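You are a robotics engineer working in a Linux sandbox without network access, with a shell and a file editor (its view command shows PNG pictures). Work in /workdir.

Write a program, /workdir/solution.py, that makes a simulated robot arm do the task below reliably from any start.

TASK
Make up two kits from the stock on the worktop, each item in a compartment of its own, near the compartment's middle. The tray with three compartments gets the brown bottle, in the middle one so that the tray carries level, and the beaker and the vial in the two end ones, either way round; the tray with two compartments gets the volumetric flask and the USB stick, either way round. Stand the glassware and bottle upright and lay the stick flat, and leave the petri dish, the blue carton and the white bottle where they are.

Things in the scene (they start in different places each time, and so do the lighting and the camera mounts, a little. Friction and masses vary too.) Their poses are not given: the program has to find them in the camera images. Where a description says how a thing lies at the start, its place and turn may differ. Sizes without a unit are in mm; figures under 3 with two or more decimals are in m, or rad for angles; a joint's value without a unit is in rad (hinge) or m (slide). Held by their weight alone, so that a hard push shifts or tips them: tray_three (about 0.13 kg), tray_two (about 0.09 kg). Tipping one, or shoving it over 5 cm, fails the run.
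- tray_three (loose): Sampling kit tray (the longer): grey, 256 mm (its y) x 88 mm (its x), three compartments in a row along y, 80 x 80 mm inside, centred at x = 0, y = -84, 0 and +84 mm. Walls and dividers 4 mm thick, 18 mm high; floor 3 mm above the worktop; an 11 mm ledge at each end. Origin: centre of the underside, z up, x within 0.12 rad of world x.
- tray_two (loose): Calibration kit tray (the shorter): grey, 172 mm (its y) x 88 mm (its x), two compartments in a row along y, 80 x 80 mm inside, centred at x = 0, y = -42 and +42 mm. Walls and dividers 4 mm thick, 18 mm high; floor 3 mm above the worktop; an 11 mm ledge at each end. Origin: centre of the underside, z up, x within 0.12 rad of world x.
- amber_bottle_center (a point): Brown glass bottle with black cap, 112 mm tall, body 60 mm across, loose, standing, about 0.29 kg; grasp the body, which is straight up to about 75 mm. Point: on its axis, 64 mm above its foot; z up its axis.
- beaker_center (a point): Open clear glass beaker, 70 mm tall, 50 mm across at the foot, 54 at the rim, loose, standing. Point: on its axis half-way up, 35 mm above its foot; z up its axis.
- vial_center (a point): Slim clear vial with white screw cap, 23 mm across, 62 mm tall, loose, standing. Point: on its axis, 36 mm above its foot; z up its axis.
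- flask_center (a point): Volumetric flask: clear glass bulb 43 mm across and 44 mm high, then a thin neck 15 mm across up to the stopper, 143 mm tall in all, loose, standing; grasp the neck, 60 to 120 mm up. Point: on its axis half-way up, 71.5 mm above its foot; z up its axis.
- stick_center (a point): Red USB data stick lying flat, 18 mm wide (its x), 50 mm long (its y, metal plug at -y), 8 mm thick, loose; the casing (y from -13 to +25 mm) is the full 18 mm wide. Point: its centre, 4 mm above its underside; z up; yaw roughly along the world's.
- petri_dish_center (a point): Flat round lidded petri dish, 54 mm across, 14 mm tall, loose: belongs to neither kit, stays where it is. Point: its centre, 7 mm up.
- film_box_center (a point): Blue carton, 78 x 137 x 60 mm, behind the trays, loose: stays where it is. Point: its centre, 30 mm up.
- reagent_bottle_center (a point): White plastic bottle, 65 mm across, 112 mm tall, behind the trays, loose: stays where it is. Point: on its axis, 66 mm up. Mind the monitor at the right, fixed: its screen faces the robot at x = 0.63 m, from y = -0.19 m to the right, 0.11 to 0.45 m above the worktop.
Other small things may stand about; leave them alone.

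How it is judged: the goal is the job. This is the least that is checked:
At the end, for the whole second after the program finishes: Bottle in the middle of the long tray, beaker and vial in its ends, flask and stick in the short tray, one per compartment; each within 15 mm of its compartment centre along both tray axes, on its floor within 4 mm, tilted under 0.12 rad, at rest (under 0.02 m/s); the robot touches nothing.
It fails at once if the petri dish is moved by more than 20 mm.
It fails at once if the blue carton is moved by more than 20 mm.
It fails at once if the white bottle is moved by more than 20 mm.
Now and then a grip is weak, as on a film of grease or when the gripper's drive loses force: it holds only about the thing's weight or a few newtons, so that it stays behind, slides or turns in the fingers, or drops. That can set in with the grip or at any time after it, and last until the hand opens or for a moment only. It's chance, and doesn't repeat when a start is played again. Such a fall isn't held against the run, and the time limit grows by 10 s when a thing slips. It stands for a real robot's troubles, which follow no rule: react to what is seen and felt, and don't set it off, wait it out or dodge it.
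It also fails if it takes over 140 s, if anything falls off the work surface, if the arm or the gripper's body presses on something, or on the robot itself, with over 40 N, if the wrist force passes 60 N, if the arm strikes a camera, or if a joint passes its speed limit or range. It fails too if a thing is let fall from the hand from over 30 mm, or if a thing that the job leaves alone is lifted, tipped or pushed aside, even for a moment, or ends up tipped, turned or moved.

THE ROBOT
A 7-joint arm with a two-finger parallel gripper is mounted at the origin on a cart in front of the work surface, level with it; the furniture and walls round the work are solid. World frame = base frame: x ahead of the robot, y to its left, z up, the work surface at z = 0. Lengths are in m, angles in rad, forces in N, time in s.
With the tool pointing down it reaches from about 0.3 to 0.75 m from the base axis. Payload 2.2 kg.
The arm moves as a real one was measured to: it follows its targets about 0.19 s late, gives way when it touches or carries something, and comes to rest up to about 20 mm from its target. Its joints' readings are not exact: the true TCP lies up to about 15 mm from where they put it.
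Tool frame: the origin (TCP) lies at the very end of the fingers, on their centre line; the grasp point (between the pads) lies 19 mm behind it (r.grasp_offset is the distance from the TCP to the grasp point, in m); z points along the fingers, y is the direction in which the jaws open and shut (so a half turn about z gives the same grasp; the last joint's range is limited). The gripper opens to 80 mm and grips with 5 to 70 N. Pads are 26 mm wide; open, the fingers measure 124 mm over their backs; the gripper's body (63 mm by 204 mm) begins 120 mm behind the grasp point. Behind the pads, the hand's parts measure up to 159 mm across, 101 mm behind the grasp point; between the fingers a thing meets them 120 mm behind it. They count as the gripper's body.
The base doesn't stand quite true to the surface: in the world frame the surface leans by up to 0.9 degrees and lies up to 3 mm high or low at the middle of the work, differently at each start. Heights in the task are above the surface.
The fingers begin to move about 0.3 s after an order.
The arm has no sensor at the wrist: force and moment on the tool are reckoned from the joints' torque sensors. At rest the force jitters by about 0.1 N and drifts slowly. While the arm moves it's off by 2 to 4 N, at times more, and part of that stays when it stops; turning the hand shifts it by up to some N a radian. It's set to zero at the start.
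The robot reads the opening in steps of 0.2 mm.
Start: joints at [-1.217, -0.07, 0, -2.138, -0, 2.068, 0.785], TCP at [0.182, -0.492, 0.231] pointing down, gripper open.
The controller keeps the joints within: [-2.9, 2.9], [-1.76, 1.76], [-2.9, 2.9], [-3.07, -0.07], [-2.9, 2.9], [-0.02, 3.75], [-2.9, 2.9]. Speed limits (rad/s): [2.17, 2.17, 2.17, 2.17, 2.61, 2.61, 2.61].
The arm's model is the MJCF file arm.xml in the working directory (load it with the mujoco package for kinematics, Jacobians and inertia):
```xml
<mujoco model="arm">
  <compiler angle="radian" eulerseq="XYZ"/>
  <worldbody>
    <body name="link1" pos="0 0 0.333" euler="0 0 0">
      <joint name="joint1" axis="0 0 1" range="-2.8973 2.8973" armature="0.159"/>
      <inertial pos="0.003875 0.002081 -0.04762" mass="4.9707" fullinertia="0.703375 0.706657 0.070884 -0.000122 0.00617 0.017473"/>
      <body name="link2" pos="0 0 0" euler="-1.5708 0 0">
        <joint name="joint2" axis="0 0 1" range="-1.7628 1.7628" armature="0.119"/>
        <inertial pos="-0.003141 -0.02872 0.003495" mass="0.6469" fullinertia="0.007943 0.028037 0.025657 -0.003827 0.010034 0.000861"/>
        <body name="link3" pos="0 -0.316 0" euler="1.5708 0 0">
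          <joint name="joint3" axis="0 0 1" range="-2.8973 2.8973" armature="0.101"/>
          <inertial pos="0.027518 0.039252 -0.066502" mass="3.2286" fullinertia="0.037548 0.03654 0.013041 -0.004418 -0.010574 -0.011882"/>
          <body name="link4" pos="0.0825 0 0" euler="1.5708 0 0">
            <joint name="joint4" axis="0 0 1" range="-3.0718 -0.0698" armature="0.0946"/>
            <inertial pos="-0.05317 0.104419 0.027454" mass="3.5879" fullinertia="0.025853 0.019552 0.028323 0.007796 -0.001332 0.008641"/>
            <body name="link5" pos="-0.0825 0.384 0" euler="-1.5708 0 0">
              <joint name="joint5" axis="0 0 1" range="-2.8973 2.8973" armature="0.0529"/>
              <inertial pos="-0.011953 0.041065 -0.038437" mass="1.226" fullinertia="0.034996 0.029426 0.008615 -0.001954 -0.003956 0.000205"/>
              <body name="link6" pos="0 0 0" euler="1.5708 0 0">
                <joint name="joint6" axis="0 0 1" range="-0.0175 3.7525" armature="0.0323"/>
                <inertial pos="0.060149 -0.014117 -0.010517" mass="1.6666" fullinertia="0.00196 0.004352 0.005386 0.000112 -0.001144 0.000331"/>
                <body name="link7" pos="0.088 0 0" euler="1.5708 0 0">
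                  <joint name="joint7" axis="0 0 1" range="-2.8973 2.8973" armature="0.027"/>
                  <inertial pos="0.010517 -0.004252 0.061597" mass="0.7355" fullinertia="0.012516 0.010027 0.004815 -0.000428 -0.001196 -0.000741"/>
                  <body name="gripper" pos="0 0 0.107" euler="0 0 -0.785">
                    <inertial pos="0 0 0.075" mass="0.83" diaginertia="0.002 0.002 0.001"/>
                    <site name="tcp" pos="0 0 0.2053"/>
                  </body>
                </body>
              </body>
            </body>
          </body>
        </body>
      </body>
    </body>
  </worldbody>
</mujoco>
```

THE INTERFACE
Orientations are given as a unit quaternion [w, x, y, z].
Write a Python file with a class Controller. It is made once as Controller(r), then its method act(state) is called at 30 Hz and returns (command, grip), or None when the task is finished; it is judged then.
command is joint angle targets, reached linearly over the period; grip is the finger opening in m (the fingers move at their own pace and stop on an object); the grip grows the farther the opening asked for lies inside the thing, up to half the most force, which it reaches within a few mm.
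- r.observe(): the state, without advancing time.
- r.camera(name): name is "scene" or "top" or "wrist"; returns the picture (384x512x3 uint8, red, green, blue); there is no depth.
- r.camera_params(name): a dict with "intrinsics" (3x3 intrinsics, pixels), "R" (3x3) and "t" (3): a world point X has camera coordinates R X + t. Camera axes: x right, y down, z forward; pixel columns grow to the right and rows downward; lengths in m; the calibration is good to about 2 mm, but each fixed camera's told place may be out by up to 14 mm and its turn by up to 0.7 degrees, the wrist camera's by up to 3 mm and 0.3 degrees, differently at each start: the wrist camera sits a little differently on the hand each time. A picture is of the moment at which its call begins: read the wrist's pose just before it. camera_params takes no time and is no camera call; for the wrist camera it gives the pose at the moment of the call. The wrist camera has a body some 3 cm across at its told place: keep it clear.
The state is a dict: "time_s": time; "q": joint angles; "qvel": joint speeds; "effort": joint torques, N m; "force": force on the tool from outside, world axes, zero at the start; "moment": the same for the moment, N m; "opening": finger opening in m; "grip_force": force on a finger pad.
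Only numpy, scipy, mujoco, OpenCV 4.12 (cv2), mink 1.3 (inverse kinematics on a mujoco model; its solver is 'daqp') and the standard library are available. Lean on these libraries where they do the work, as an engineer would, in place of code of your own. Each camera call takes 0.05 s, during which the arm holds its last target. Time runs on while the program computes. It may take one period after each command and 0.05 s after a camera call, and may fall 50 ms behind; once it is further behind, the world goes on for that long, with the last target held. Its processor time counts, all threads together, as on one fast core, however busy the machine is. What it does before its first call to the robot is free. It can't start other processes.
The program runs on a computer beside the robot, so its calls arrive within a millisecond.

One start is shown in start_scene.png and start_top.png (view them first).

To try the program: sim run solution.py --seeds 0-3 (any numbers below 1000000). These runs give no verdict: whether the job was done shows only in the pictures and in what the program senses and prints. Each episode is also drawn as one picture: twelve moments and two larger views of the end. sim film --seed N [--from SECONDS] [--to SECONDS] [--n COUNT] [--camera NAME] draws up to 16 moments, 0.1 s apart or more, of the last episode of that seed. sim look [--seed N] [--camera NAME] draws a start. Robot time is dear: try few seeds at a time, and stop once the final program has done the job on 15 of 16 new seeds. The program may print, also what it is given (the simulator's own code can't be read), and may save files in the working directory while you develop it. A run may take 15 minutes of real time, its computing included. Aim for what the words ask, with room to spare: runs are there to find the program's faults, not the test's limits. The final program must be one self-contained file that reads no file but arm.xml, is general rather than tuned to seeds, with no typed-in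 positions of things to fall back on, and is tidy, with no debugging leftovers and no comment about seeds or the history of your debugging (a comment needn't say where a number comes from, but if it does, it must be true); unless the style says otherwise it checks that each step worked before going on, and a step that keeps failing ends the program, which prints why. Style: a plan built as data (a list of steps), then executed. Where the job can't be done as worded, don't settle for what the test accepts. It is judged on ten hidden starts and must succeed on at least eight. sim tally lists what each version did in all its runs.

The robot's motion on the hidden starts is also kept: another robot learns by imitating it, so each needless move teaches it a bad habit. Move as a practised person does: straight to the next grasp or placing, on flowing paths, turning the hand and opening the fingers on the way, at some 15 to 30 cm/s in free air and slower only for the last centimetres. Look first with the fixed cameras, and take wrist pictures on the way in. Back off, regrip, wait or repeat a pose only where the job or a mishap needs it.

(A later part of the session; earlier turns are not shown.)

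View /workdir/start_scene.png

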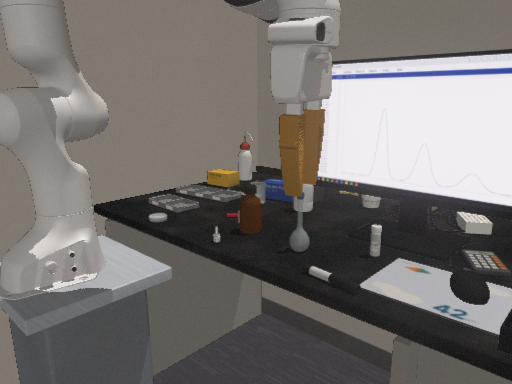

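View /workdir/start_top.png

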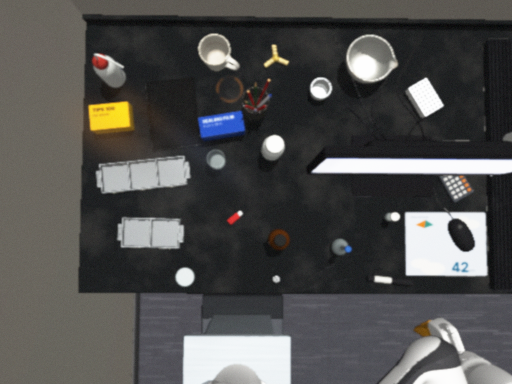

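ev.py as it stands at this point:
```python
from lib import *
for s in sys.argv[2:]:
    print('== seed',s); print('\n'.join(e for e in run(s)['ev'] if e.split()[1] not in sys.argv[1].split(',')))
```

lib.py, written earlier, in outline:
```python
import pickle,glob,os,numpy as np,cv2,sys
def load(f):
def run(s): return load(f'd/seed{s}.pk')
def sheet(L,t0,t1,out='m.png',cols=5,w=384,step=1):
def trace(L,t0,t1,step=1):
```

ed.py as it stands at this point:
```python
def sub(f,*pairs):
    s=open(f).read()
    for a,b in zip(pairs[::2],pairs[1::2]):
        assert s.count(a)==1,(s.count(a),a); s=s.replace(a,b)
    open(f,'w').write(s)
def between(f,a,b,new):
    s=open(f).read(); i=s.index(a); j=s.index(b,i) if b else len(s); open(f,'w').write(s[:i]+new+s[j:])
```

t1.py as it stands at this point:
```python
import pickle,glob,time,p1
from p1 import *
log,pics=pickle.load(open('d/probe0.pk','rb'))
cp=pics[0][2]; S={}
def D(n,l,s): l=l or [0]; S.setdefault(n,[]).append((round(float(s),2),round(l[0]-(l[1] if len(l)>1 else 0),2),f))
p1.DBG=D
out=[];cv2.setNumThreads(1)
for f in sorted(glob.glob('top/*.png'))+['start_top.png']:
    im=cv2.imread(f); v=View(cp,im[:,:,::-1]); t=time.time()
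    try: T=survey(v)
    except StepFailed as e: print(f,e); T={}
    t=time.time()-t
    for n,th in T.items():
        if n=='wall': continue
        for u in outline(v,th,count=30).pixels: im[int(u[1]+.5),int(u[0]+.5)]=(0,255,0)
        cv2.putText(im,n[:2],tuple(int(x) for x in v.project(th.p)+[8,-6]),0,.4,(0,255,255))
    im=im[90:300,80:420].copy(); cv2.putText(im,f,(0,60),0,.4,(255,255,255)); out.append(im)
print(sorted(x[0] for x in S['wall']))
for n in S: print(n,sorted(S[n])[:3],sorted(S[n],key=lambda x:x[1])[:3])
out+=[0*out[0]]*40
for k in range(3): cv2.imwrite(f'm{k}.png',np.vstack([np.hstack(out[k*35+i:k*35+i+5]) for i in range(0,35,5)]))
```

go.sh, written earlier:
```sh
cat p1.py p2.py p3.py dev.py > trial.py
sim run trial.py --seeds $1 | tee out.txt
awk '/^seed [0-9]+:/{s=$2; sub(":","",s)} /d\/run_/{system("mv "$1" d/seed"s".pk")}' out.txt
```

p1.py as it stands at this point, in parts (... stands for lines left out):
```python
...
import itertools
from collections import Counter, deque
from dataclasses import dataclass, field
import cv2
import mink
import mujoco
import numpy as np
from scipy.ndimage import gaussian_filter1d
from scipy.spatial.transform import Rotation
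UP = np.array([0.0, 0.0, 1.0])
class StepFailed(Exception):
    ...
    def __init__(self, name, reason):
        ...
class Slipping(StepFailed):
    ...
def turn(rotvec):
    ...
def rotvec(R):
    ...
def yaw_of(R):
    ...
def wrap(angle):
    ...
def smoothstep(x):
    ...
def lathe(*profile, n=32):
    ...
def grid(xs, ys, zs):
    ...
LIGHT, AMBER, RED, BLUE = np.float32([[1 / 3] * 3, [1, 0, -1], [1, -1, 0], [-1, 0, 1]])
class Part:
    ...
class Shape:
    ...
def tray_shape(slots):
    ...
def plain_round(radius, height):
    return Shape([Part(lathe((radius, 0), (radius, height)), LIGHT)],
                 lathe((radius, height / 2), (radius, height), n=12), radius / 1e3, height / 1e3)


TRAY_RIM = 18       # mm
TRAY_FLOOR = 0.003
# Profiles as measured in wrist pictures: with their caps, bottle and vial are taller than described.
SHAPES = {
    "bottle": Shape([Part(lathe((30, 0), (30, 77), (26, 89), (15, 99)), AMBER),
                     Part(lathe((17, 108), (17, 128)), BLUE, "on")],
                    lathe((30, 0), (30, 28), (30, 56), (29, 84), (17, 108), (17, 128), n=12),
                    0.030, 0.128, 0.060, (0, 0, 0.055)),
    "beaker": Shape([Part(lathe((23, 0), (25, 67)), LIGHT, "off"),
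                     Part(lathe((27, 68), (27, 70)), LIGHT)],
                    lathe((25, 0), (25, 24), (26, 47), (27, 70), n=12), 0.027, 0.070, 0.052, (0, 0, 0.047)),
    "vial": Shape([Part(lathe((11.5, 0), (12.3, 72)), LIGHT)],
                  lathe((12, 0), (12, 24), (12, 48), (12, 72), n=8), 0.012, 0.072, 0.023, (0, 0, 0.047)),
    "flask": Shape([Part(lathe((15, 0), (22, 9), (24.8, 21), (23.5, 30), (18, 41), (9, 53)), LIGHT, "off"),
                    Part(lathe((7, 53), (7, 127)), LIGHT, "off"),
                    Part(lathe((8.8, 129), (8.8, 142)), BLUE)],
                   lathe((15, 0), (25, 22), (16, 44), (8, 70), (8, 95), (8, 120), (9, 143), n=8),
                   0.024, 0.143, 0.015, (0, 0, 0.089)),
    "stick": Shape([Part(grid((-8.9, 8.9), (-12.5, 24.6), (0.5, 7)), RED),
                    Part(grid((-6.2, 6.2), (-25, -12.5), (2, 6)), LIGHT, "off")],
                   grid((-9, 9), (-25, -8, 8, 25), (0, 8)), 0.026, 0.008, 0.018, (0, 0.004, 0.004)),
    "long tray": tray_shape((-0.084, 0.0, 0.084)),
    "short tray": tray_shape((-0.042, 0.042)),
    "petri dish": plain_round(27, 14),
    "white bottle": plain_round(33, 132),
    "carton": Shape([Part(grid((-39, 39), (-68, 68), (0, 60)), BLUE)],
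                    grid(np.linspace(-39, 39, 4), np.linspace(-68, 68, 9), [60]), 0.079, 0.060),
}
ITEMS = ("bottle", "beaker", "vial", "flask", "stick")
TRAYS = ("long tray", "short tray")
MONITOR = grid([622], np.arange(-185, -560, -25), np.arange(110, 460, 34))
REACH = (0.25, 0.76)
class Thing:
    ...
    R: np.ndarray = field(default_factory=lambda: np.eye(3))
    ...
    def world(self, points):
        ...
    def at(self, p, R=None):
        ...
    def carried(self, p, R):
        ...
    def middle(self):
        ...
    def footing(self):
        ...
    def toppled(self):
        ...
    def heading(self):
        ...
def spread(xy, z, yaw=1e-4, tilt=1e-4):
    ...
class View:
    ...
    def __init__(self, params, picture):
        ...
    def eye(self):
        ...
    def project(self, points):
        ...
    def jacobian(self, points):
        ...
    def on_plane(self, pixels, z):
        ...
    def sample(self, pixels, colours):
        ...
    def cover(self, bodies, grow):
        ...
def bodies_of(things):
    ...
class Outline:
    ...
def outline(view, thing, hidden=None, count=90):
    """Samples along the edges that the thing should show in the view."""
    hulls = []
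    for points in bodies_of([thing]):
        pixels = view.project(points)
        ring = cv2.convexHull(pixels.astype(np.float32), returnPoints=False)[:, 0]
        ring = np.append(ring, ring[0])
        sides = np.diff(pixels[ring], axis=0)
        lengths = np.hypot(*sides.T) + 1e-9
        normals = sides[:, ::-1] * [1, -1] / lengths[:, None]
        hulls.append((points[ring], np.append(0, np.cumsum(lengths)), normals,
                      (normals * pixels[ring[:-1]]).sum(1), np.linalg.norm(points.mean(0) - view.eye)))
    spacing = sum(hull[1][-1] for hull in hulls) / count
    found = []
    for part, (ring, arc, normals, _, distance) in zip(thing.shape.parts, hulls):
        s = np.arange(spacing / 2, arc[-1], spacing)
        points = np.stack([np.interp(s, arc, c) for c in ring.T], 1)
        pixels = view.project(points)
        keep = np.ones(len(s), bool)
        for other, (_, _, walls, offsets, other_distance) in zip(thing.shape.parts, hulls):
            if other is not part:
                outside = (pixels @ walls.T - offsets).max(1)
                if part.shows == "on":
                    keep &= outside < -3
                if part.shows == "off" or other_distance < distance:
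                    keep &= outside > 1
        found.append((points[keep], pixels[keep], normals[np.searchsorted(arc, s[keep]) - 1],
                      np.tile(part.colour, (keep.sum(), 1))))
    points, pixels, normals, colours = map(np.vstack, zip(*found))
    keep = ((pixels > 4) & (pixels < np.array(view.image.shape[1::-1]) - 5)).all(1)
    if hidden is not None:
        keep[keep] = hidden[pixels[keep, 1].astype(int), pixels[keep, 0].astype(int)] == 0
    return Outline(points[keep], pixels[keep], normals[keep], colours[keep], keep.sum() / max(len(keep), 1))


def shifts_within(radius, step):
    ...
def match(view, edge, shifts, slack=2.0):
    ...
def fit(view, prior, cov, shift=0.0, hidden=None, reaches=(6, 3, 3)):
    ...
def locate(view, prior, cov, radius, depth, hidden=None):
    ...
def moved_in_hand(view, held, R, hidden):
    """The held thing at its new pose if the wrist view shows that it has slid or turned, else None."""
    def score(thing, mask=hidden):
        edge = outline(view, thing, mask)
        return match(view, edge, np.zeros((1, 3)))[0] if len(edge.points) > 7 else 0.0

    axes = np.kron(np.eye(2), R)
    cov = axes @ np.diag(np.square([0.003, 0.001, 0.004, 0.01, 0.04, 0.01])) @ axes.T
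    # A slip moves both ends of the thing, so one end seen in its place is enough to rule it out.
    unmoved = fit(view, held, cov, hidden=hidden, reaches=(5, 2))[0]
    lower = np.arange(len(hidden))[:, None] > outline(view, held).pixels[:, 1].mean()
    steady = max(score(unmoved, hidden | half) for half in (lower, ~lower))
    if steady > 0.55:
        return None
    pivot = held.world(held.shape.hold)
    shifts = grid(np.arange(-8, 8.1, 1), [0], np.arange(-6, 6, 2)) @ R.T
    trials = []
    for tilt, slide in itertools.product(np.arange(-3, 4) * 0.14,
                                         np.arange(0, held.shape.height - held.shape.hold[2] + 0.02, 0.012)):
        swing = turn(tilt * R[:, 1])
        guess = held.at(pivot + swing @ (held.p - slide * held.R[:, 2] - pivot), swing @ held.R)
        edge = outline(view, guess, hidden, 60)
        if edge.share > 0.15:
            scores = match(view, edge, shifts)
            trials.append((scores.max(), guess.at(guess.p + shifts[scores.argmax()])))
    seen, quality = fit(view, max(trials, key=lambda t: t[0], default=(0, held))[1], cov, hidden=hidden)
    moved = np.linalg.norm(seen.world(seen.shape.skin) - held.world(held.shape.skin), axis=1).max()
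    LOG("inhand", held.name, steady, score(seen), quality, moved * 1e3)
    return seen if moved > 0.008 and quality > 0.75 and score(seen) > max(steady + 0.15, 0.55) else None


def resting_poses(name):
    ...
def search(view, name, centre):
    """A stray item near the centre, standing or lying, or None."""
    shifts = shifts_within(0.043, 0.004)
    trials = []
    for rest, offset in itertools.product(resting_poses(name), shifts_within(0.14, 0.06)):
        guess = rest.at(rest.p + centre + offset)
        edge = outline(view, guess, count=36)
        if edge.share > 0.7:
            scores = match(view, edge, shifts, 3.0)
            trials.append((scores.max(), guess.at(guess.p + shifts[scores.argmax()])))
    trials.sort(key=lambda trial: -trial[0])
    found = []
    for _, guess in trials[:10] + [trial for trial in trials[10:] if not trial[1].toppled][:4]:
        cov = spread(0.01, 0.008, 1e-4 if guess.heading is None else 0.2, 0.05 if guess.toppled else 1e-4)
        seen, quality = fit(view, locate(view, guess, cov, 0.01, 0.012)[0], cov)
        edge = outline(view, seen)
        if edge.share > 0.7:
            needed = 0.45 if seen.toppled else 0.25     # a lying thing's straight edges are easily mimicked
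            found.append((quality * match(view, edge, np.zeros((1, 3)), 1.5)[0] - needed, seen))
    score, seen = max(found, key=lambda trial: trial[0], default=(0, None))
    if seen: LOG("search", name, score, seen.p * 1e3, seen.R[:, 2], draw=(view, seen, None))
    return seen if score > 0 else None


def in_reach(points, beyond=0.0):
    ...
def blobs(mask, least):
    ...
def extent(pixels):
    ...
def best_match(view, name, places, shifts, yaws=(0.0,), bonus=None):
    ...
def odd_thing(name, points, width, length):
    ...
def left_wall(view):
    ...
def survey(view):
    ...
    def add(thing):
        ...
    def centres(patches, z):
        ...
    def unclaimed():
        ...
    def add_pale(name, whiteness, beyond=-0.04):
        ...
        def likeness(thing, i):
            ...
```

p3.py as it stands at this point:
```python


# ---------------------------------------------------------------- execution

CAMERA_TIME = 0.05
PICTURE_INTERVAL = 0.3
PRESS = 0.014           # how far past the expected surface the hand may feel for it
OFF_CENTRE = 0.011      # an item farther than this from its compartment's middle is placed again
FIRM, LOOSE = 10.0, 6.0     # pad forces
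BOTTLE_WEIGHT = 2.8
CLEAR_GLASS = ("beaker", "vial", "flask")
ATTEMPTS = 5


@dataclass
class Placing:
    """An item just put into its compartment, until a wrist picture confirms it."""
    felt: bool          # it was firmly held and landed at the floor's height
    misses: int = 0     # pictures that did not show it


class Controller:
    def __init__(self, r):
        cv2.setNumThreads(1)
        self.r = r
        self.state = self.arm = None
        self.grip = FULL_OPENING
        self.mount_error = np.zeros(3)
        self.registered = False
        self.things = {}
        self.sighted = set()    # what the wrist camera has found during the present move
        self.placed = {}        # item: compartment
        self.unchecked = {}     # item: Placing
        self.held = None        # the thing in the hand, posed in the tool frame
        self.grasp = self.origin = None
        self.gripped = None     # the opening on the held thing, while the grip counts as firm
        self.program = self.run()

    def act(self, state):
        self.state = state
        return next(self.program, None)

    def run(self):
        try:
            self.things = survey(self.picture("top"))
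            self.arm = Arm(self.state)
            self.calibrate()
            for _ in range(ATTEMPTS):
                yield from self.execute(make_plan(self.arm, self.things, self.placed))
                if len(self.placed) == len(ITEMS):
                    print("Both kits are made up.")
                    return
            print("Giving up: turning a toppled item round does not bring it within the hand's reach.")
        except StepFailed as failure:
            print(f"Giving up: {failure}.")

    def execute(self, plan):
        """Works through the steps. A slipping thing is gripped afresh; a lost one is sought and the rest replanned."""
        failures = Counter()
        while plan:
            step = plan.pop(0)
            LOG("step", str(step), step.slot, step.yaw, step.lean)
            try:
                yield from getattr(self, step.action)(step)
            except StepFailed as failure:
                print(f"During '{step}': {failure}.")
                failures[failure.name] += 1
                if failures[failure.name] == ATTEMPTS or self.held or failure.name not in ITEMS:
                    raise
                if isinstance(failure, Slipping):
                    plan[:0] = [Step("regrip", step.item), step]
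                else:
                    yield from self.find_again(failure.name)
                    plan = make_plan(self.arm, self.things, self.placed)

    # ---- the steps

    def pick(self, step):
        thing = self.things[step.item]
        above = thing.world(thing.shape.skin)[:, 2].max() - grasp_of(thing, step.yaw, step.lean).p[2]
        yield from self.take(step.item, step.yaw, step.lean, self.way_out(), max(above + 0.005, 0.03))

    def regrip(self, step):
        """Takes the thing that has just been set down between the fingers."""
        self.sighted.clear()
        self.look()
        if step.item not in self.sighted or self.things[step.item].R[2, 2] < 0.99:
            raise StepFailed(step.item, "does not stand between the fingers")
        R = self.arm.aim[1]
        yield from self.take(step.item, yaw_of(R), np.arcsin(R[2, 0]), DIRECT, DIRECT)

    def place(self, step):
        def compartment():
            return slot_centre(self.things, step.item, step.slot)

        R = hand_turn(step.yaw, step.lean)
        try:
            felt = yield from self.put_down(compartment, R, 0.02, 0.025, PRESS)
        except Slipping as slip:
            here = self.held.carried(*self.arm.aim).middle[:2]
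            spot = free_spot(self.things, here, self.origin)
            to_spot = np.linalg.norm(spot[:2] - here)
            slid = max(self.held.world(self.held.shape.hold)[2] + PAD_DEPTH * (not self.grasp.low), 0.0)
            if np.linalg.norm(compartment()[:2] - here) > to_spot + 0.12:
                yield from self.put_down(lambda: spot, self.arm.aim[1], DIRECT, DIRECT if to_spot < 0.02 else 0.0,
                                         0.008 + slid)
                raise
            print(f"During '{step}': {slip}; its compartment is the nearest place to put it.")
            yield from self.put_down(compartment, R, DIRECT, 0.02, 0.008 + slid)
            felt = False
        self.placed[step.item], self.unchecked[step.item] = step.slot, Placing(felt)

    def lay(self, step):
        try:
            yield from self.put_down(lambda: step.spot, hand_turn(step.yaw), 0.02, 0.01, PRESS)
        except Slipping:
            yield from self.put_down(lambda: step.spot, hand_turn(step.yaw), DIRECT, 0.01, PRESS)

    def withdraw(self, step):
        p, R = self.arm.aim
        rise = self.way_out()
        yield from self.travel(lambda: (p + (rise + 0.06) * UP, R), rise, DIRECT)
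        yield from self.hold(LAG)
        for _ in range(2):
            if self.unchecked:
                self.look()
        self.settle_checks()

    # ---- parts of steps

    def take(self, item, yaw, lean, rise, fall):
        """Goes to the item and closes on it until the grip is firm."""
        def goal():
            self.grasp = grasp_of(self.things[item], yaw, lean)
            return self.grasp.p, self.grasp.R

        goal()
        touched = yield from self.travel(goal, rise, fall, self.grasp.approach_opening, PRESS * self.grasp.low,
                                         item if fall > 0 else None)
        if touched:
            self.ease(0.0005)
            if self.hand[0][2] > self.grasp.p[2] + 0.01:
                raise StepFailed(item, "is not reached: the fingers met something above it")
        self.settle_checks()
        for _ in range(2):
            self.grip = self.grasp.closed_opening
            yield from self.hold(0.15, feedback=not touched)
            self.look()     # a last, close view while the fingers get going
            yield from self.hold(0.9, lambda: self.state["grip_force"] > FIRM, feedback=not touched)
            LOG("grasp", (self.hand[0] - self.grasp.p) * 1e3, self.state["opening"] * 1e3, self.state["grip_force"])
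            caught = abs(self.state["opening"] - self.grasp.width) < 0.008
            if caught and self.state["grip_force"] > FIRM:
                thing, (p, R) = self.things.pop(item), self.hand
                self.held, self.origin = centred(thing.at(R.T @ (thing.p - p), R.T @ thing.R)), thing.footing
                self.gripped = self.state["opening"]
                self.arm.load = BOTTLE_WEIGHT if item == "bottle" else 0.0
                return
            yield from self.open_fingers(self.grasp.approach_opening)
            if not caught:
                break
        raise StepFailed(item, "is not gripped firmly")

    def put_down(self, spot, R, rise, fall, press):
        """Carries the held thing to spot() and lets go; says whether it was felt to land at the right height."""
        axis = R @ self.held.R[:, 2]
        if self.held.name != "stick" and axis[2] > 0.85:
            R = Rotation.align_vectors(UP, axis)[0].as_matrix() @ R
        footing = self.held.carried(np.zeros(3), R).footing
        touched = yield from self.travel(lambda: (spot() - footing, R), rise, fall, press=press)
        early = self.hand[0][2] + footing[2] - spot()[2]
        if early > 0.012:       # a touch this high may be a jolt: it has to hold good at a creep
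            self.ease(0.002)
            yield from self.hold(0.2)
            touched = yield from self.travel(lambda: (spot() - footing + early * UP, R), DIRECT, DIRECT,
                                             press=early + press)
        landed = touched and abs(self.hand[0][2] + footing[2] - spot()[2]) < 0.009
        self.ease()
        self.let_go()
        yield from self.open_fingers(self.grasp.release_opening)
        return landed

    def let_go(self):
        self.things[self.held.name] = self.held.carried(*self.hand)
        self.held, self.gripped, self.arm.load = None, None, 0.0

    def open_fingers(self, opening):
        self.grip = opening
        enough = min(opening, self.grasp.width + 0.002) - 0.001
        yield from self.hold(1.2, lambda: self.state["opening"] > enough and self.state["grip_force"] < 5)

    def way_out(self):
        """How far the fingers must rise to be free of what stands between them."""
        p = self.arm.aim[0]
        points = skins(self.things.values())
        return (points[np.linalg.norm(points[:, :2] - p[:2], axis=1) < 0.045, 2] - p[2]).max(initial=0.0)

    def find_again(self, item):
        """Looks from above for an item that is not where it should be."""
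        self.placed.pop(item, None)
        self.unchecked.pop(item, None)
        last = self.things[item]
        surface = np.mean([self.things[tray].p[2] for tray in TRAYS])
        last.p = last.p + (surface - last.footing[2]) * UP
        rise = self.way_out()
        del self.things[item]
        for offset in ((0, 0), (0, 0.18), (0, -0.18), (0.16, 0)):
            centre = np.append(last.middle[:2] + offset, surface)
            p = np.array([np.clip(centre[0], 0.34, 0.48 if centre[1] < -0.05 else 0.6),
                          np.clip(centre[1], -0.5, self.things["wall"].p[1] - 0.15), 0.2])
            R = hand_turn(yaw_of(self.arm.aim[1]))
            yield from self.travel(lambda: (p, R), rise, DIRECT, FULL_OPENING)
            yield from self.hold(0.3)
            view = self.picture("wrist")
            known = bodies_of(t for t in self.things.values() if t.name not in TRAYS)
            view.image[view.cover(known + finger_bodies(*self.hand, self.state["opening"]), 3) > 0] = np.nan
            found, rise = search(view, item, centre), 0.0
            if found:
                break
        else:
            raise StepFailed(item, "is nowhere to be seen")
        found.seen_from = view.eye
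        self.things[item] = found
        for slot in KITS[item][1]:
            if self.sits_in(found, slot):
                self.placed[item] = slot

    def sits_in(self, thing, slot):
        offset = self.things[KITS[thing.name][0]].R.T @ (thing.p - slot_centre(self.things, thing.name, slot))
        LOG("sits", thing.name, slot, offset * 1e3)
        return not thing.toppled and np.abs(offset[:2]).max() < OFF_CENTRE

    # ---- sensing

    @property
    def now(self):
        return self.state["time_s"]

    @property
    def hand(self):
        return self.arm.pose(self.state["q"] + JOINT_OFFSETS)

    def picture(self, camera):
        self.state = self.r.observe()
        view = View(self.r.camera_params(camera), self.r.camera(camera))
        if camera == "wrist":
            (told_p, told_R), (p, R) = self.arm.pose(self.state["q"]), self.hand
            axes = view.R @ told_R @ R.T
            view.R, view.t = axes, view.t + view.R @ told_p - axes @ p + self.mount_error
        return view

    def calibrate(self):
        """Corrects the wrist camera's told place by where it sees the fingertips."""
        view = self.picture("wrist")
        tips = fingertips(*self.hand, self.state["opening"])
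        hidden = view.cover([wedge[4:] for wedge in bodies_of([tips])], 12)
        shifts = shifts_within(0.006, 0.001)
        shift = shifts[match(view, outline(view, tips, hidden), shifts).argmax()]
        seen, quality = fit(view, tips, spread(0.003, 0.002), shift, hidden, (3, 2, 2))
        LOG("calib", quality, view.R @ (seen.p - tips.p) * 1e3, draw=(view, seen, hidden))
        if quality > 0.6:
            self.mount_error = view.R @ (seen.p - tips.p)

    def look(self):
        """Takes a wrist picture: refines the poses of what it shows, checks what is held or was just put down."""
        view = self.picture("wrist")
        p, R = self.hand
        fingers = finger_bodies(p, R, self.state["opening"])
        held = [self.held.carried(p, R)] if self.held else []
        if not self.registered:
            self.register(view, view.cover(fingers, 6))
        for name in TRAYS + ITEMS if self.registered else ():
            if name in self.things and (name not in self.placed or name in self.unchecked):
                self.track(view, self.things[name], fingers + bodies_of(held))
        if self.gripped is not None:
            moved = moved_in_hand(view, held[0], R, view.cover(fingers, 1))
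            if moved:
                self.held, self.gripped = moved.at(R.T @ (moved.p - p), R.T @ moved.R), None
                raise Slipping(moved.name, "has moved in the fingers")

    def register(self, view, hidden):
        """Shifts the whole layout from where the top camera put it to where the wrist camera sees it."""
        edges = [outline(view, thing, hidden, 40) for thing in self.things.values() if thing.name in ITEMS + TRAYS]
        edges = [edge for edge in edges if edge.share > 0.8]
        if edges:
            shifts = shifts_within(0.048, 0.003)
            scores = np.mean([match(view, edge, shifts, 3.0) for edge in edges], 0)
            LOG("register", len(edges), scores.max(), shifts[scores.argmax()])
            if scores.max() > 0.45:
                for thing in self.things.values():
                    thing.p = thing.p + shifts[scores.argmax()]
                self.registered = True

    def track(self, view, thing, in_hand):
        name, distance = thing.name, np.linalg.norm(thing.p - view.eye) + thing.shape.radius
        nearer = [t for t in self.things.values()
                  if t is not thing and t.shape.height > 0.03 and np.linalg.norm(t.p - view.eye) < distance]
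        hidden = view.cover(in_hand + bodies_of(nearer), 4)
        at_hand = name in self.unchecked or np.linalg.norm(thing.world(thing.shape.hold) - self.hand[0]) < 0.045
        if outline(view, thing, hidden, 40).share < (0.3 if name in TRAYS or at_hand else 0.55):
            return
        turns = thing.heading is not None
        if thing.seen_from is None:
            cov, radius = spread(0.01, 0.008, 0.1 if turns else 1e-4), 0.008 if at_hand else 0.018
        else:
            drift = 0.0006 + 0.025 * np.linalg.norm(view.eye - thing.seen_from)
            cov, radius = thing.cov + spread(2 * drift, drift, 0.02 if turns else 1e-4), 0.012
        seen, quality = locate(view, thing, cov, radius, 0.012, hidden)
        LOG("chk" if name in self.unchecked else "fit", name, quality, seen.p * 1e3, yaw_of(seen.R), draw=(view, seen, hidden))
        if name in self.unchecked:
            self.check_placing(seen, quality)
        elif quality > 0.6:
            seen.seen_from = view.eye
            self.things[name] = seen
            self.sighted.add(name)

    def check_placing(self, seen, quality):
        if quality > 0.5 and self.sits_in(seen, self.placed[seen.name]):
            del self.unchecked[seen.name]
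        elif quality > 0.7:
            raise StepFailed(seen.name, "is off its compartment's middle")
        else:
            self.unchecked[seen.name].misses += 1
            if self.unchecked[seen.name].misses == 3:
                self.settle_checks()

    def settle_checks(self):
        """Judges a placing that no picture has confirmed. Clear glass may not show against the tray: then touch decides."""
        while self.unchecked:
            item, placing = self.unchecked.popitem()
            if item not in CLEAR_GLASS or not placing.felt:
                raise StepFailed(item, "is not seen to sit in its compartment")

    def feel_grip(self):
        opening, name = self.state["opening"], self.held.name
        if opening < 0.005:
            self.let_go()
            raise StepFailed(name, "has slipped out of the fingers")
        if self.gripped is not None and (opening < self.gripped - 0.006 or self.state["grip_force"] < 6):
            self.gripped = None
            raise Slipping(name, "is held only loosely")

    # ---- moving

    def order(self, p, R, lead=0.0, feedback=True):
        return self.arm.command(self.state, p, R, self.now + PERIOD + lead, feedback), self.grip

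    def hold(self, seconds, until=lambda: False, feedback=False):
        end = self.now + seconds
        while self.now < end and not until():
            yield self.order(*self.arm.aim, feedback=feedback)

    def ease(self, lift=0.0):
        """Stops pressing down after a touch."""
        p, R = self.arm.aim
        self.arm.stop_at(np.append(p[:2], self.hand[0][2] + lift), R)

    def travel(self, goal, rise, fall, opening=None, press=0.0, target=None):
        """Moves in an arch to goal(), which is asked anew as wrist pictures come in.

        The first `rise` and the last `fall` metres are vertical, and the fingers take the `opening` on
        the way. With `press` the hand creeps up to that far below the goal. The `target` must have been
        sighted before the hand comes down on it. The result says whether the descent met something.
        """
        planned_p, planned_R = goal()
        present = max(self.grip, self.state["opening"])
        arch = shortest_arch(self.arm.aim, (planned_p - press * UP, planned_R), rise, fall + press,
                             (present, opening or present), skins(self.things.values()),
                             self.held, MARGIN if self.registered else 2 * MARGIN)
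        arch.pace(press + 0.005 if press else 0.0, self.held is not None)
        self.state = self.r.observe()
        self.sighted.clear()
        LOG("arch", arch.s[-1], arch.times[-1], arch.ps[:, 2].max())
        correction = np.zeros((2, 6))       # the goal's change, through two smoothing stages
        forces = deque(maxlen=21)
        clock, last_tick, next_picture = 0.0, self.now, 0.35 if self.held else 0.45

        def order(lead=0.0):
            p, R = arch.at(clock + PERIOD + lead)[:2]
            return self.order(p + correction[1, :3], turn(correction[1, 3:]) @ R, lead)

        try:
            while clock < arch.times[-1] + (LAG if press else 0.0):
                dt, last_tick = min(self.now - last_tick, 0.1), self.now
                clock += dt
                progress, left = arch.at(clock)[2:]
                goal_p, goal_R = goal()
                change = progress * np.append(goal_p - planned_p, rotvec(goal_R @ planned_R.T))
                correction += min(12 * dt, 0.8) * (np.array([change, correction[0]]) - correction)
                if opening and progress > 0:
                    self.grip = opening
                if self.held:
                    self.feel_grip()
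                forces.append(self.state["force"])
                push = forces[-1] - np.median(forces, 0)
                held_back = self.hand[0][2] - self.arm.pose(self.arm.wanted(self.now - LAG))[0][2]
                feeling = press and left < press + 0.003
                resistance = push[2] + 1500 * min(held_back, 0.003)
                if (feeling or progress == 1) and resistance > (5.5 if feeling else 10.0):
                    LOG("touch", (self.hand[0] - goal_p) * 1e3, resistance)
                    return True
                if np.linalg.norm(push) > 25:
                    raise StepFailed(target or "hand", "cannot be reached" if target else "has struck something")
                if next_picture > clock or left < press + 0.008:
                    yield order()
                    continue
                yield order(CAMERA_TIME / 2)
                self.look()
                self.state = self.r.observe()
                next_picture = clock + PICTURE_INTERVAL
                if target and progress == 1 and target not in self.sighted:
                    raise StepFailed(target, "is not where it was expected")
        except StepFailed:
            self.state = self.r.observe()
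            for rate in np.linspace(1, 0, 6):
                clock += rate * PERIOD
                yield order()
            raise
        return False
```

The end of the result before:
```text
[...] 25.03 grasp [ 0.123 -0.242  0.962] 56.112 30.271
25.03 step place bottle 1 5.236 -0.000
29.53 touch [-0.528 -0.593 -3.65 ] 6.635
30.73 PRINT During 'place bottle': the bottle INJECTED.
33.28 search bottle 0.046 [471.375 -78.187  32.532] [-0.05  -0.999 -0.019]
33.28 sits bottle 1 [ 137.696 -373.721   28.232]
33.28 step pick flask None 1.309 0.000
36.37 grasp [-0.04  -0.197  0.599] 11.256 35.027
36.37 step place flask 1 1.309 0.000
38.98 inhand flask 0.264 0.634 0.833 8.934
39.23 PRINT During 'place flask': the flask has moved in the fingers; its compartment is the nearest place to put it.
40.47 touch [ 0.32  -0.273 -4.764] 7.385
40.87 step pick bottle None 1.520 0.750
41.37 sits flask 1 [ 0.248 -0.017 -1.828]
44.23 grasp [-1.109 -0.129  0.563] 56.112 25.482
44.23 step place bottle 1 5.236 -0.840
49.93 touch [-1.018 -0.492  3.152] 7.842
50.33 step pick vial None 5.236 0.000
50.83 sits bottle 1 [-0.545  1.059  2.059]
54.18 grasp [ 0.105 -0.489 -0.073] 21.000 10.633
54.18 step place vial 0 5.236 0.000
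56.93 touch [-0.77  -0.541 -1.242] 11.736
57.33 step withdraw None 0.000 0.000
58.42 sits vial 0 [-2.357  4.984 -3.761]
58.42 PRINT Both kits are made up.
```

```bash
cd /workdir; cp d/seed6.pk d/i6.pk; cp d/seed5.pk d/i5.pk; cp d/seed121.pk d/i121.pk; python ev.py x 6 | awk '$1>44 && $1<52' | egrep 'long|vial'; python -c "
from lib import *
L=run(121); trace(L,10,11.1,2); print(); trace(L,15.1,16.2,3)
big([(121,10.45),(121,10.8),(121,33.2),(6,50.1),(6,50.5),(6,51.65),(5,60.98),(5,63.5),(5,65.8),(5,68.8),(5,66.9),(121,57.9)],4,.95)
" | cut -c1-100
```

View /workdir/m.png

```text
44.07 fit long tray 1.000 [632.311 106.067   5.433] 0.062
45.05 step pick vial None 2.094 0.000
45.87 fit vial 1.000 [ 571.75  -121.159    5.103] 0.000
46.18 fit vial 1.000 [ 571.888 -120.263    4.927] 0.000
46.50 fit long tray 0.800 [631.804 106.82    4.866] 0.063
46.82 fit long tray 0.882 [630.447 107.508   6.332] 0.065
47.13 fit long tray 0.947 [629.461 107.999   8.611] 0.061
47.45 fit long tray 1.000 [629.207 106.72    9.265] 0.058
47.45 fit vial 1.000 [ 572.676 -119.68     1.993] 0.000
47.77 fit vial 1.000 [ 573.104 -119.222    0.785] 0.000
48.32 fit vial 1.000 [ 573.122 -119.336    1.095] 0.000
48.73 step place vial 0 2.094 0.000
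49.45 fit long tray 0.950 [629.549 106.949   9.256] 0.062
51.65 fit long tray 0.765 [630.93  107.649   8.628] 0.063
51.65 chk vial 0.611 [639.432  16.944  -4.063] -0.006
51.65 sits vial 0 [  2.802  -7.059 -15.692]
51.97 fit long tray 0.952 [629.513 107.064   9.593] 0.063
10.00 [ 630.4 -142.3   33.7] err [0.4 0.8 1. ] [1. 0. 1.] F [1.5 1.2 1.5] op 53.3 gf 0.2 trim [-6  0
10.12 [ 630.4 -142.5   33.7] err [0.4 0.6 1. ] [1. 0. 0.] F [1.9 0.7 0.5] op 49.9 gf 35.0 trim [-6  
10.18 [ 630.4 -142.5   33.7] err [0.4 0.6 0.8] [1. 0. 0.] F [2.  0.7 0.7] op 49.9 gf 35.0 trim [-6  
10.25 [ 630.4 -142.5   33.8] err [ 0.4  0.6 -0. ] [1. 0. 0.] F [ 1.9 -0.2 -0.1] op 50.9 gf 8.0 trim 
10.32 [ 630.6 -142.6   34.6] err [ 0.5  0.5 -1.3] [ 1. -0.  0.] F [ 1.6 -0.5 -0.8] op 51.6 gf 3.2 tr
10.38 [ 630.6 -143.    37.8] err [ 0.6  0.1 -3. ] [-0. -1. -1.] F [ 0.6 -0.3 -2.1] op 51.6 gf 3.0 tr
10.45 [ 630.5 -143.8   44. ] err [ 0.5 -0.8 -3.9] [-2. -1. -1.] F [ 1.7 -0.7 -2.4] op 51.6 gf 3.0 tr
10.57 [ 630.2 -145.3   64.2] err [ 0.1 -2.2 -3.5] [-3. -1. -2.] F [ 1.5  0.  -1.2] op 51.4 gf 3.0 tr
10.63 [ 630.4 -146.1   81.7] err [ 0.4 -3.  -2.7] [-3. -2. -3.] F [ 1.7 -2.   0.6] op 44.0 gf 0.0 tr
10.70 [ 630.3 -146.3  101. ] err [ 0.3 -3.2 -1.9] [-3. -3. -2.] F [ 1.3 -0.6 -2.1] op 30.6 gf 0.0 tr
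10.77 [ 629.1 -145.   120.7] err [-0.  -2.7 -0.7] [-2. -3. -2.] F [ 4.1 -0.6 -1.2] op 17.3 gf 0.0 tr
10.88 [ 620.  -135.5  152.5] err [-0.1 -0.8  1. ] [-1. -2. -0.] F [ 3.3 -2.8  0.6] op 1.8 gf 0.0 tri
10.95 [ 610.4 -125.6  166.9] err [0.2 0.5 2.4] [-1. -2.  2.] F [ 4.7 -4.   0.8] op 0.5 gf 0.0 trim [
11.02 [ 596.  -113.   177.7] err [ 3.8 -2.1  0.6] [-2. -2.  3.] F [0.6 1.2 1.9] op 0.5 gf 0.0 trim [
11.08 [ 585.  -103.2  182.6] err [ 3.6 -1.5  1.2] [-2. -1.  2.] F [-0.9  1.   0.5] op 0.5 gf 0.0 tri

15.22 [ 630.7 -141.7   33.2] err [0.3 0.8 0.1] [1. 1. 1.] F [ 0.2 -2.1  0.6] op 49.1 gf 35.0 trim [ 
15.32 [ 630.7 -141.8   33.2] err [ 0.3  0.8 -0.6] [1. 1. 1.] F [ 0.4 -1.7 -0.8] op 50.6 gf 10.8 trim
15.42 [ 631.2 -142.1   34.5] err [ 0.8  0.5 -2. ] [ 1. -0.  1.] F [ 0.3 -0.9  0.3] op 51.4 gf 3.8 tr
15.52 [ 631.4 -143.2   42.7] err [ 1.  -0.6 -3.9] [-2. -2. -1.] F [ 1.6 -1.8 -0.1] op 51.4 gf 3.8 tr
15.62 [ 630.9 -144.1   52. ] err [ 0.5 -1.5 -4.3] [-4. -2. -2.] F [ 0.5 -0.9 -0.3] op 49.1 gf 35.0 t
15.72 [ 630.8 -144.3   54.6] err [ 0.4 -1.8 -2.9] [-4. -2. -2.] F [ 0.3 -3.3 -0.5] op 49.1 gf 35.0 t
15.82 [ 629.9 -143.8   51.5] err [-0.5 -1.5 -0.2] [-3.  0. -1.] F [ 1.4 -0.3 -1.7] op 49.1 gf 35.0 t
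15.92 [ 629.3 -143.1   47.4] err [-1.1 -0.9  2.6] [-2.  0.  0.] F [ 1.5 -1.4 -0.4] op 49.1 gf 35.0 t
16.02 [ 629.4 -142.4   43.8] err [-1.  -0.5  3.6] [-1. -0.  0.] F [ 1.6 -1.  -0.6] op 49.1 gf 35.0 t
16.12 [ 629.8 -142.3   40.7] err [-0.7 -0.4  3.8] [-1. -1.  1.] F [ 0.2 -2.6  7.6] op 49.1 gf 35.0 t
```

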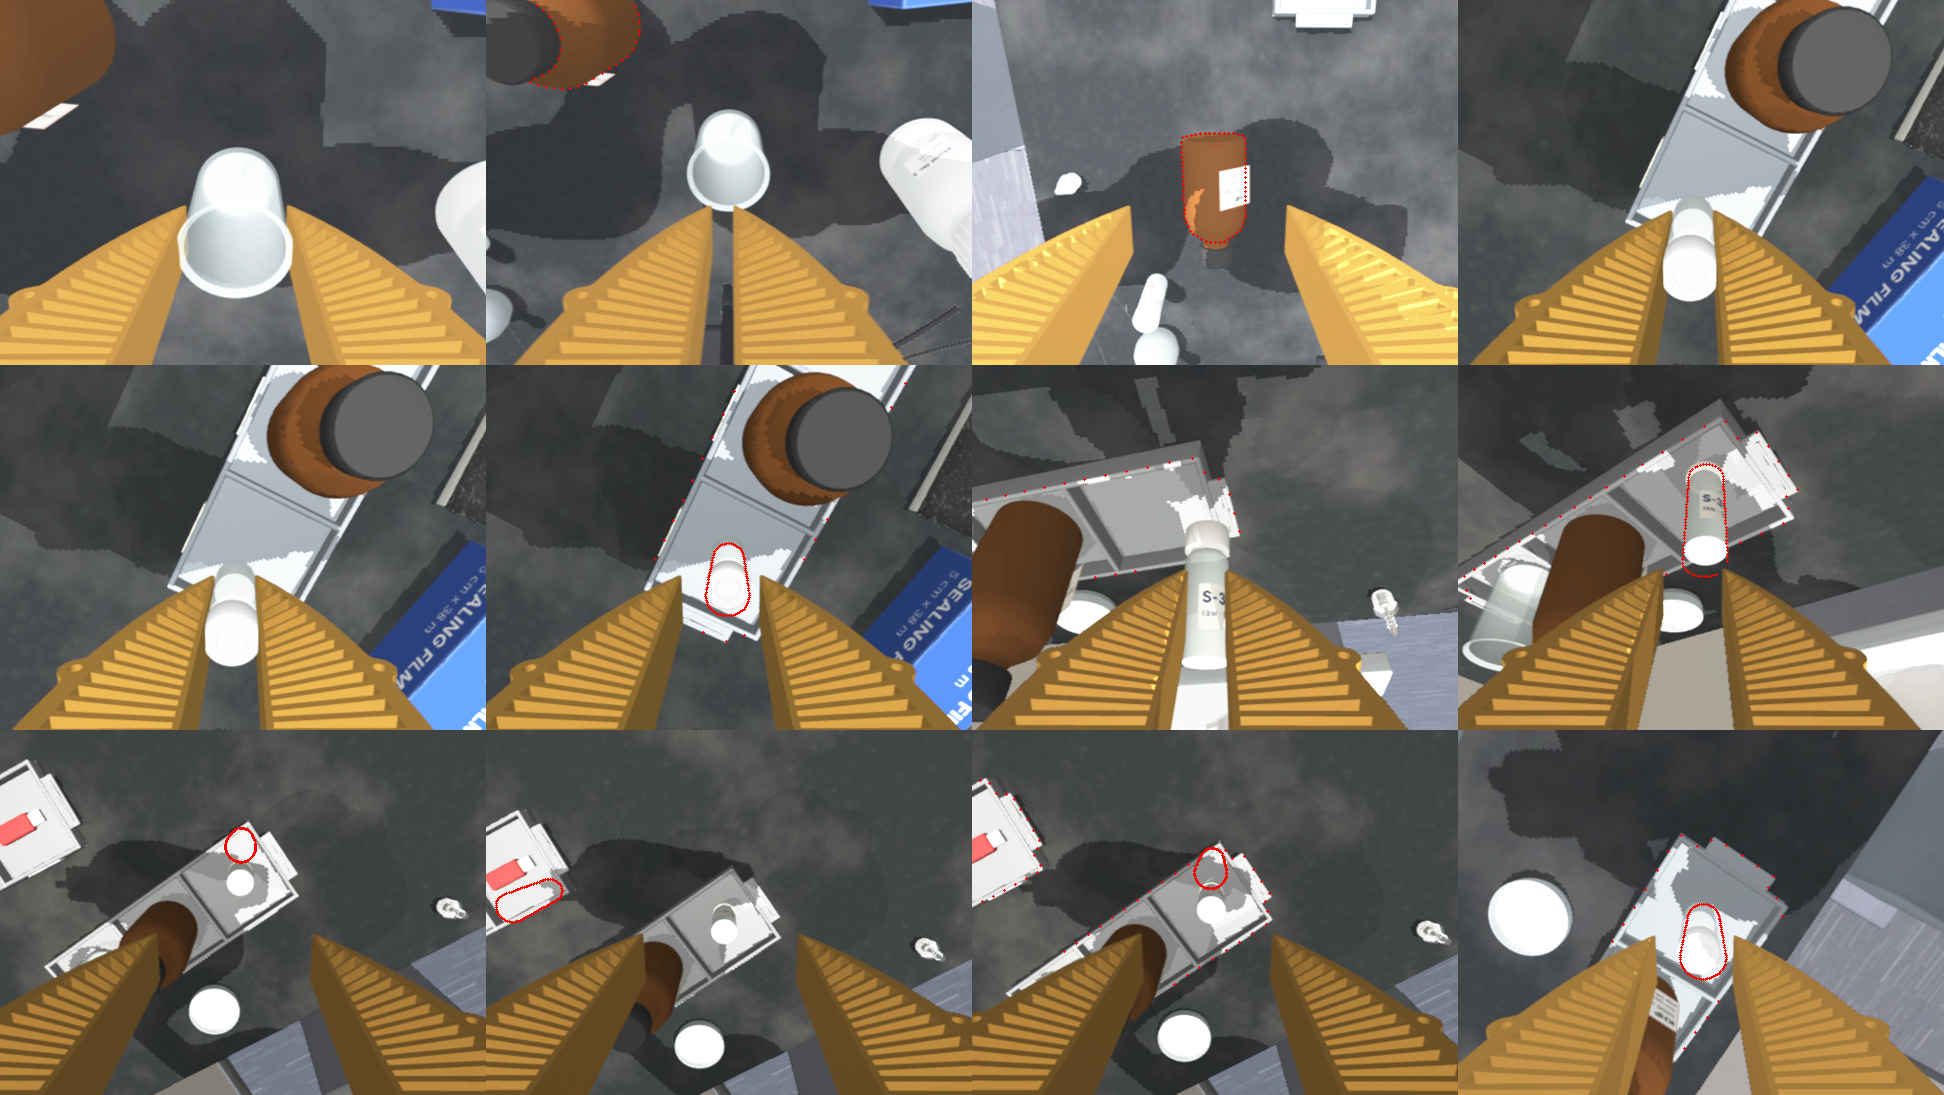

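```bash
cd /workdir; cp d/seed4.pk d/i4.pk; cat > a8.py <<'E'
from lib import *
exec(open('p1.py').read()+open('p2.py').read()+open('p3.py').read())
def DBG(*a):pass
def LOG(*a,draw=None):pass
class R:
    def observe(s): return s.p[1]
    def camera_params(s,n): return s.p[2]
    def camera(s,n): return s.p[3]
SHAPES['vial'].parts=[Part(lathe((11.4,0),(11.4,53),(9.5,57)),LIGHT,'off'),Part(lathe((12.4,59),(12.4,72)),LIGHT,'off')]
ims=[]
for f,t0,t1,p,ax in (('d/i5.pk',42.7,46,(.509,-.0974,.0134),(-.875,-.484)),('d/i4.pk',29.2,32.6,(.3966,-.2555,.0155),(.888,.46))):
    L=load(f); r=R(); c=Controller(r); r.p=L['pics'][1]; c.arm=Arm(r.p[1]); c.calibrate()
    th=Thing('vial',SHAPES['vial'],np.array(p),turn(np.arctan2(ax[1],ax[0])*UP)@turn([0,np.pi/2,0]))
    for P in L['pics']:
        if t0<P[1]['time_s']<t1:
            r.p=P; v=c.picture('wrist'); hid=v.cover(finger_bodies(*c.hand,c.state['opening']),2); o=[]
            for g in (th,th.at(th.world([0,0,.072]),turn(np.pi*UP)@th.R)):
                s,q=locate(v,g,spread(.01,.008,.2,.05),.01,.012,hid); e=outline(v,s,hid,200)
                if len(e.points)<10: continue
                o+=[q,match(v,e,np.zeros((1,3)),.7)[0]]
                u=v.project(s.world(grid([-8],np.arange(-16,16,.25),np.arange(-4,76,.25)))).reshape(128,320,2).astype(np.float32); im=cv2.remap(P[3],u,None,cv2.INTER_LINEAR)
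                if g is th: ims.append(im[:,:,::-1])
            print(P[1]['time_s'],np.array(o)*100)
ims+=[ims[0]*0]*(-len(ims)%4); cv2.imwrite('m.png',np.vstack([np.hstack(ims[i:i+4]) for i in range(0,len(ims),4)]))
E
python a8.py
```

View /workdir/m.png

```text
42.725 [100.    79.39 100.    82.45]
43.4083 [ 97.26  79.93 100.    82.53]
44.6833 [ 95.89  79.72 100.    82.31]
45.0 [86.3  76.63 98.67 82.09]
45.3167 [ 83.33  72.92 100.    81.79]
45.8333 [ 73.61  69.93 100.    81.11]
29.2167 [100.    81.24  91.89  76.96]
29.9333 [100.    80.27  89.19  76.92]
31.275 [100.    80.26  89.04  75.53]
31.5917 [100.    82.25  83.33  77.21]
31.9083 [100.    80.37  91.55  76.34]
32.3917 [98.61 79.98 81.43 74.59]
```

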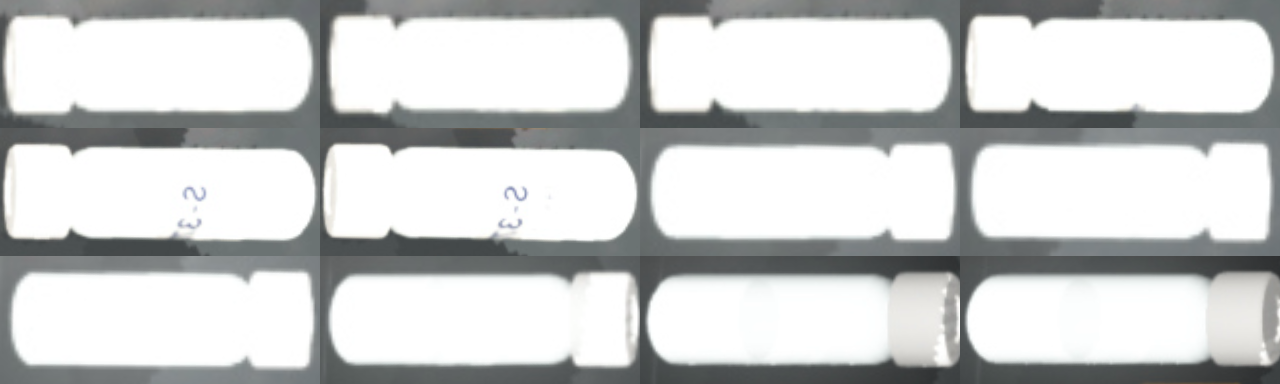

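```bash
cd /workdir; python - <<'E'
from ed import *
sub('p1.py','''[Part(lathe((11.5, 0), (12.3, 72)), LIGHT)],''','''[Part(lathe((10, 0), (11.4, 2), (11.4, 52), (9.5, 56)), LIGHT, "off"),
                   Part(lathe((12.4, 57), (12.4, 71.5)), LIGHT, "off")],''','''                if part.shows == "off" or other_distance < distance:
                    keep &= outside > 1
''','''                if part.shows == "off":
                    keep &= outside > 0
                if other_distance < distance:
                    keep &= outside > 1
''','moved > 0.008 and quality > 0.75 and score(seen) > max(steady + 0.15, 0.55)','moved > 0.01 and quality > 0.8 and score(seen) > 0.69')
between('p1.py','    found = []\n    for _, guess in trials[:10]','    score, seen = max(found','''    guesses = [guess for _, guess in trials[:8]] + [guess for _, guess in trials[8:] if not guess.toppled][:4]
    guesses += [g.at(g.p + 2 * (g.middle - g.p) * [1, 1, 0], turn(np.pi * UP) @ g.R) for g in guesses if g.toppled]
    found = []
    for guess in guesses:
        cov = spread(0.01, 0.008, 1e-4 if guess.heading is None else 0.2, 0.05 if guess.toppled else 1e-4)
        seen, quality = fit(view, locate(view, guess, cov, 0.01, 0.012)[0], cov)
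        edge = outline(view, seen, count=200)
        if edge.share > 0.7:
            needed = 0.42 if name in CLEAR_GLASS else 0.2       # the trays' edges can mimic part of a glass
            found.append((quality * match(view, edge, np.zeros((1, 3)), 0.8)[0] - needed, seen))
''')
sub('p1.py','TRAYS = (','CLEAR_GLASS = ("beaker", "vial", "flask")\nTRAYS = (')
sub('p3.py','CLEAR_GLASS = ("beaker", "vial", "flask")\n','','PRESS = 0.014 ','PRESS = 0.018 ','spread(2 * drift, drift, 0.02','spread(2 * drift, share * drift, 0.02',
'''        if outline(view, thing, hidden, 40).share < (''','''        share = outline(view, thing, hidden, 40).share
        if share < (''','''        self.placed.pop(item, None)
        self.unchecked.pop(item, None)
''','''        put_in = self.placed.pop(item, None)
        self.unchecked.pop(item, None)
''','''            if found:
                break
''','''            if not found and put_in is not None and item in CLEAR_GLASS:
                print(f"The {item} does not show against its tray, nor anywhere round it: taking it to stand there.")
                found = last
            if found:
                break
''','found.seen_from = view.eye\n        self.things[item]','self.things[item]')
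E
python t1.py | egrep '^vial|^top' | cut -c1-200; python replay.py inhand,chk old/*.pk | egrep 'vial|FAIL'; bash go.sh 200-203; python ev.py fit,arch,chk,calib,register,cost,least,step,grasp 200 201 202 203
```

```text
vial [(0.9, 0.87, 'top/22.png'), (0.9, 0.89, 'top/125.png'), (0.9, 1.04, 'start_top.png')] [(0.91, 0.42, 'top/39.png'), (0.91, 0.5, 'top/136.png'), (0.91, 0.51, 'top/31.png')]
  put vial [ 1.67 -1.94 -1.6 ]
32.27 chk vial 0.79 [448.18 367.68  -3.03] 0.00
  put vial [-0.54 -3.49  2.55]
19.69 chk vial 0.71 [376.35 296.38   2.05] -0.00
  put vial [ 0.8  -1.77 -0.2 ]
17.32 chk vial 0.78 [520.22 186.77   0.69] 0.79
  put vial [-1.94 -5.6  -1.2 ]
12.14 chk vial 0.80 [424.39 171.91  -1.71] 0.52
17.40 inhand vial 0.12483492 0.5027462 0.71 10.06
  put vial [ 1.22 -6.99  3.07]
18.83 chk vial 0.67 [434.99 219.51   0.28] -0.00
seed 200: ran (36.67 s, 0.62 s of it while the program computed)
  peaks (forces smoothed over 0.04 s; joint_speed as a share of its limit): {'wrist_N': 7.46, 'joint_speed': 0.68}
  printed:
    d/run_9e0ea29a4c.pk
    23.9 During 'place vial': the vial is held only loosely.
    35.2 Both kits are made up.
seed 201: ran (33.68 s, 0.18 s of it while the program computed)
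  peaks (forces smoothed over 0.04 s; joint_speed as a share of its limit): {'wrist_N': 7.85, 'joint_speed': 0.73}
  printed:
    d/run_90f31a4614.pk
    32.3 Both kits are made up.
seed 202: ran (39.62 s, 1.05 s of it while the program computed)
  peaks (forces smoothed over 0.04 s; joint_speed as a share of its limit): {'wrist_N': 17.2, 'joint_speed': 0.34}
  printed:
    d/run_b0e8fc7b05.pk
    19.2 During 'place flask': the flask is held only loosely.
    19.2 During 'regrip flask': the flask does not stand between the fingers.
    38.2 Both kits are made up.
seed 203: ran (35.49 s, 0.29 s of it while the program computed)
  peaks (forces smoothed over 0.04 s; joint_speed as a share of its limit): {'wrist_N': 7.53, 'joint_speed': 0.5}
  printed:
    d/run_5693dc8025.pk
    34.1 Both kits are made up.
seed 200 drawn, picture: /workdir/pics/film_27_200.png
seed 201 drawn, picture: /workdir/pics/film_27_201.png
seed 202 drawn, picture: /workdir/pics/film_27_202.png
seed 203 drawn, picture: /workdir/pics/film_27_203.png
4 run
== seed 200
2.65 touch [-0.216  1.052  4.2  ] 7.585
6.43 touch [ 0.998  0.689 -2.629] 5.637
7.33 sits stick 0 [ 2.351  2.343 -4.829]
12.07 touch [0.355 0.213 1.215] 9.988
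12.93 sits beaker 2 [ 0.614  0.557 -0.129]
17.38 touch [-0.585 -0.1    0.261] 13.052
18.28 sits bottle 1 [-1.409  1.184 -0.166]
23.52 touch [-0.394 -0.365  1.007] 11.614
23.92 PRINT During 'place vial': the vial is held only loosely.
26.62 touch [-0.006  0.349  2.012] 11.130
27.83 sits vial 0 [-1.269  1.286  1.29 ]
32.57 inhand flask 0.000 0.358 0.417 15.648
32.88 inhand flask 0.094 0.398 0.478 20.099
33.60 touch [ 0.206  0.617 -5.868] 9.403
35.22 sits flask 1 [-1.371 -0.201 -9.328]
35.22 PRINT Both kits are made up.
== seed 201
6.07 touch [0.317 0.858 0.269] 13.678
6.93 sits beaker 2 [ 0.314  0.472 -1.296]
10.37 inhand flask 0.459 0.702 0.692 6.574
10.68 inhand flask 0.537 0.663 0.962 7.894
11.38 touch [0.039 1.812 4.994] 5.586
12.28 sits flask 1 [-2.454  1.054  0.312]
17.90 touch [0.245 1.201 1.701] 15.086
18.80 sits vial 0 [-1.669  0.902 -3.414]
20.52 touch [-1.585 -0.528  1.022] 6.306
23.18 touch [-1.608  0.409  1.036] 16.564
24.08 sits stick 0 [-0.529  0.593  1.578]
30.62 touch [-0.399 -0.42   8.644] 10.846
31.52 sits bottle 1 [-0.406 -0.614  3.194]
32.28 PRINT Both kits are made up.
== seed 202
6.15 touch [0.178 1.431 2.566] 8.480
7.05 sits bottle 1 [ 0.317  1.226 -0.981]
10.20 touch [-0.051 -0.136 -0.826] 12.918
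14.07 touch [-0.109  0.318  1.227] 6.664
14.93 sits stick 1 [-0.66   1.179 -1.734]
18.28 touch [ 1.229  3.25  22.924] 15.753
18.82 touch [1.854 1.993 0.268] 6.305
19.22 PRINT During 'place flask': the flask is held only loosely.
19.22 PRINT During 'regrip flask': the flask does not stand between the fingers.
20.52 search flask 0.346 [548.028  12.377  -1.694] [-0. -0.  1.]
20.52 sits flask 0 [ 157.467 -136.158   -3.873]
20.52 sits flask 1 [ 157.467 -220.158   -3.873]
24.97 touch [ 0.78  -0.35   0.511] 6.478
25.87 sits flask 0 [ 0.965 -0.144 -1.742]
30.03 touch [0.399 1.271 1.043] 6.159
30.93 sits vial 0 [-4.864 -3.197 -1.324]
36.73 touch [-0.519  0.395  1.843] 12.933
37.63 sits beaker 2 [-0.572 -0.586 -1.475]
38.22 PRINT Both kits are made up.
== seed 203
7.38 touch [ 0.562  0.988 -2.451] 6.487
8.24 sits beaker 2 [ 0.65   0.481 -3.412]
12.94 touch [-0.681  1.607  1.442] 9.816
13.84 sits bottle 1 [-0.132  2.077  0.62 ]
19.94 touch [ 0.332  0.397 -0.639] 13.718
20.84 sits vial 0 [-2.755 -5.737 -4.347]
23.09 touch [-0.773  0.798  1.349] 10.194
27.34 touch [0.466 0.35  1.803] 21.220
28.24 sits stick 0 [0.657 0.148 0.746]
31.54 inhand flask 0.485 0.536 0.760 5.850
31.86 inhand flask 0.106 0.342 0.333 18.482
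32.17 inhand flask 0.043 0.389 0.350 20.222
32.49 touch [-0.683  1.826  3.539] 8.395
33.71 sits flask 1 [-0.002  2.163  5.01 ]
34.09 PRINT Both kits are made up.
```

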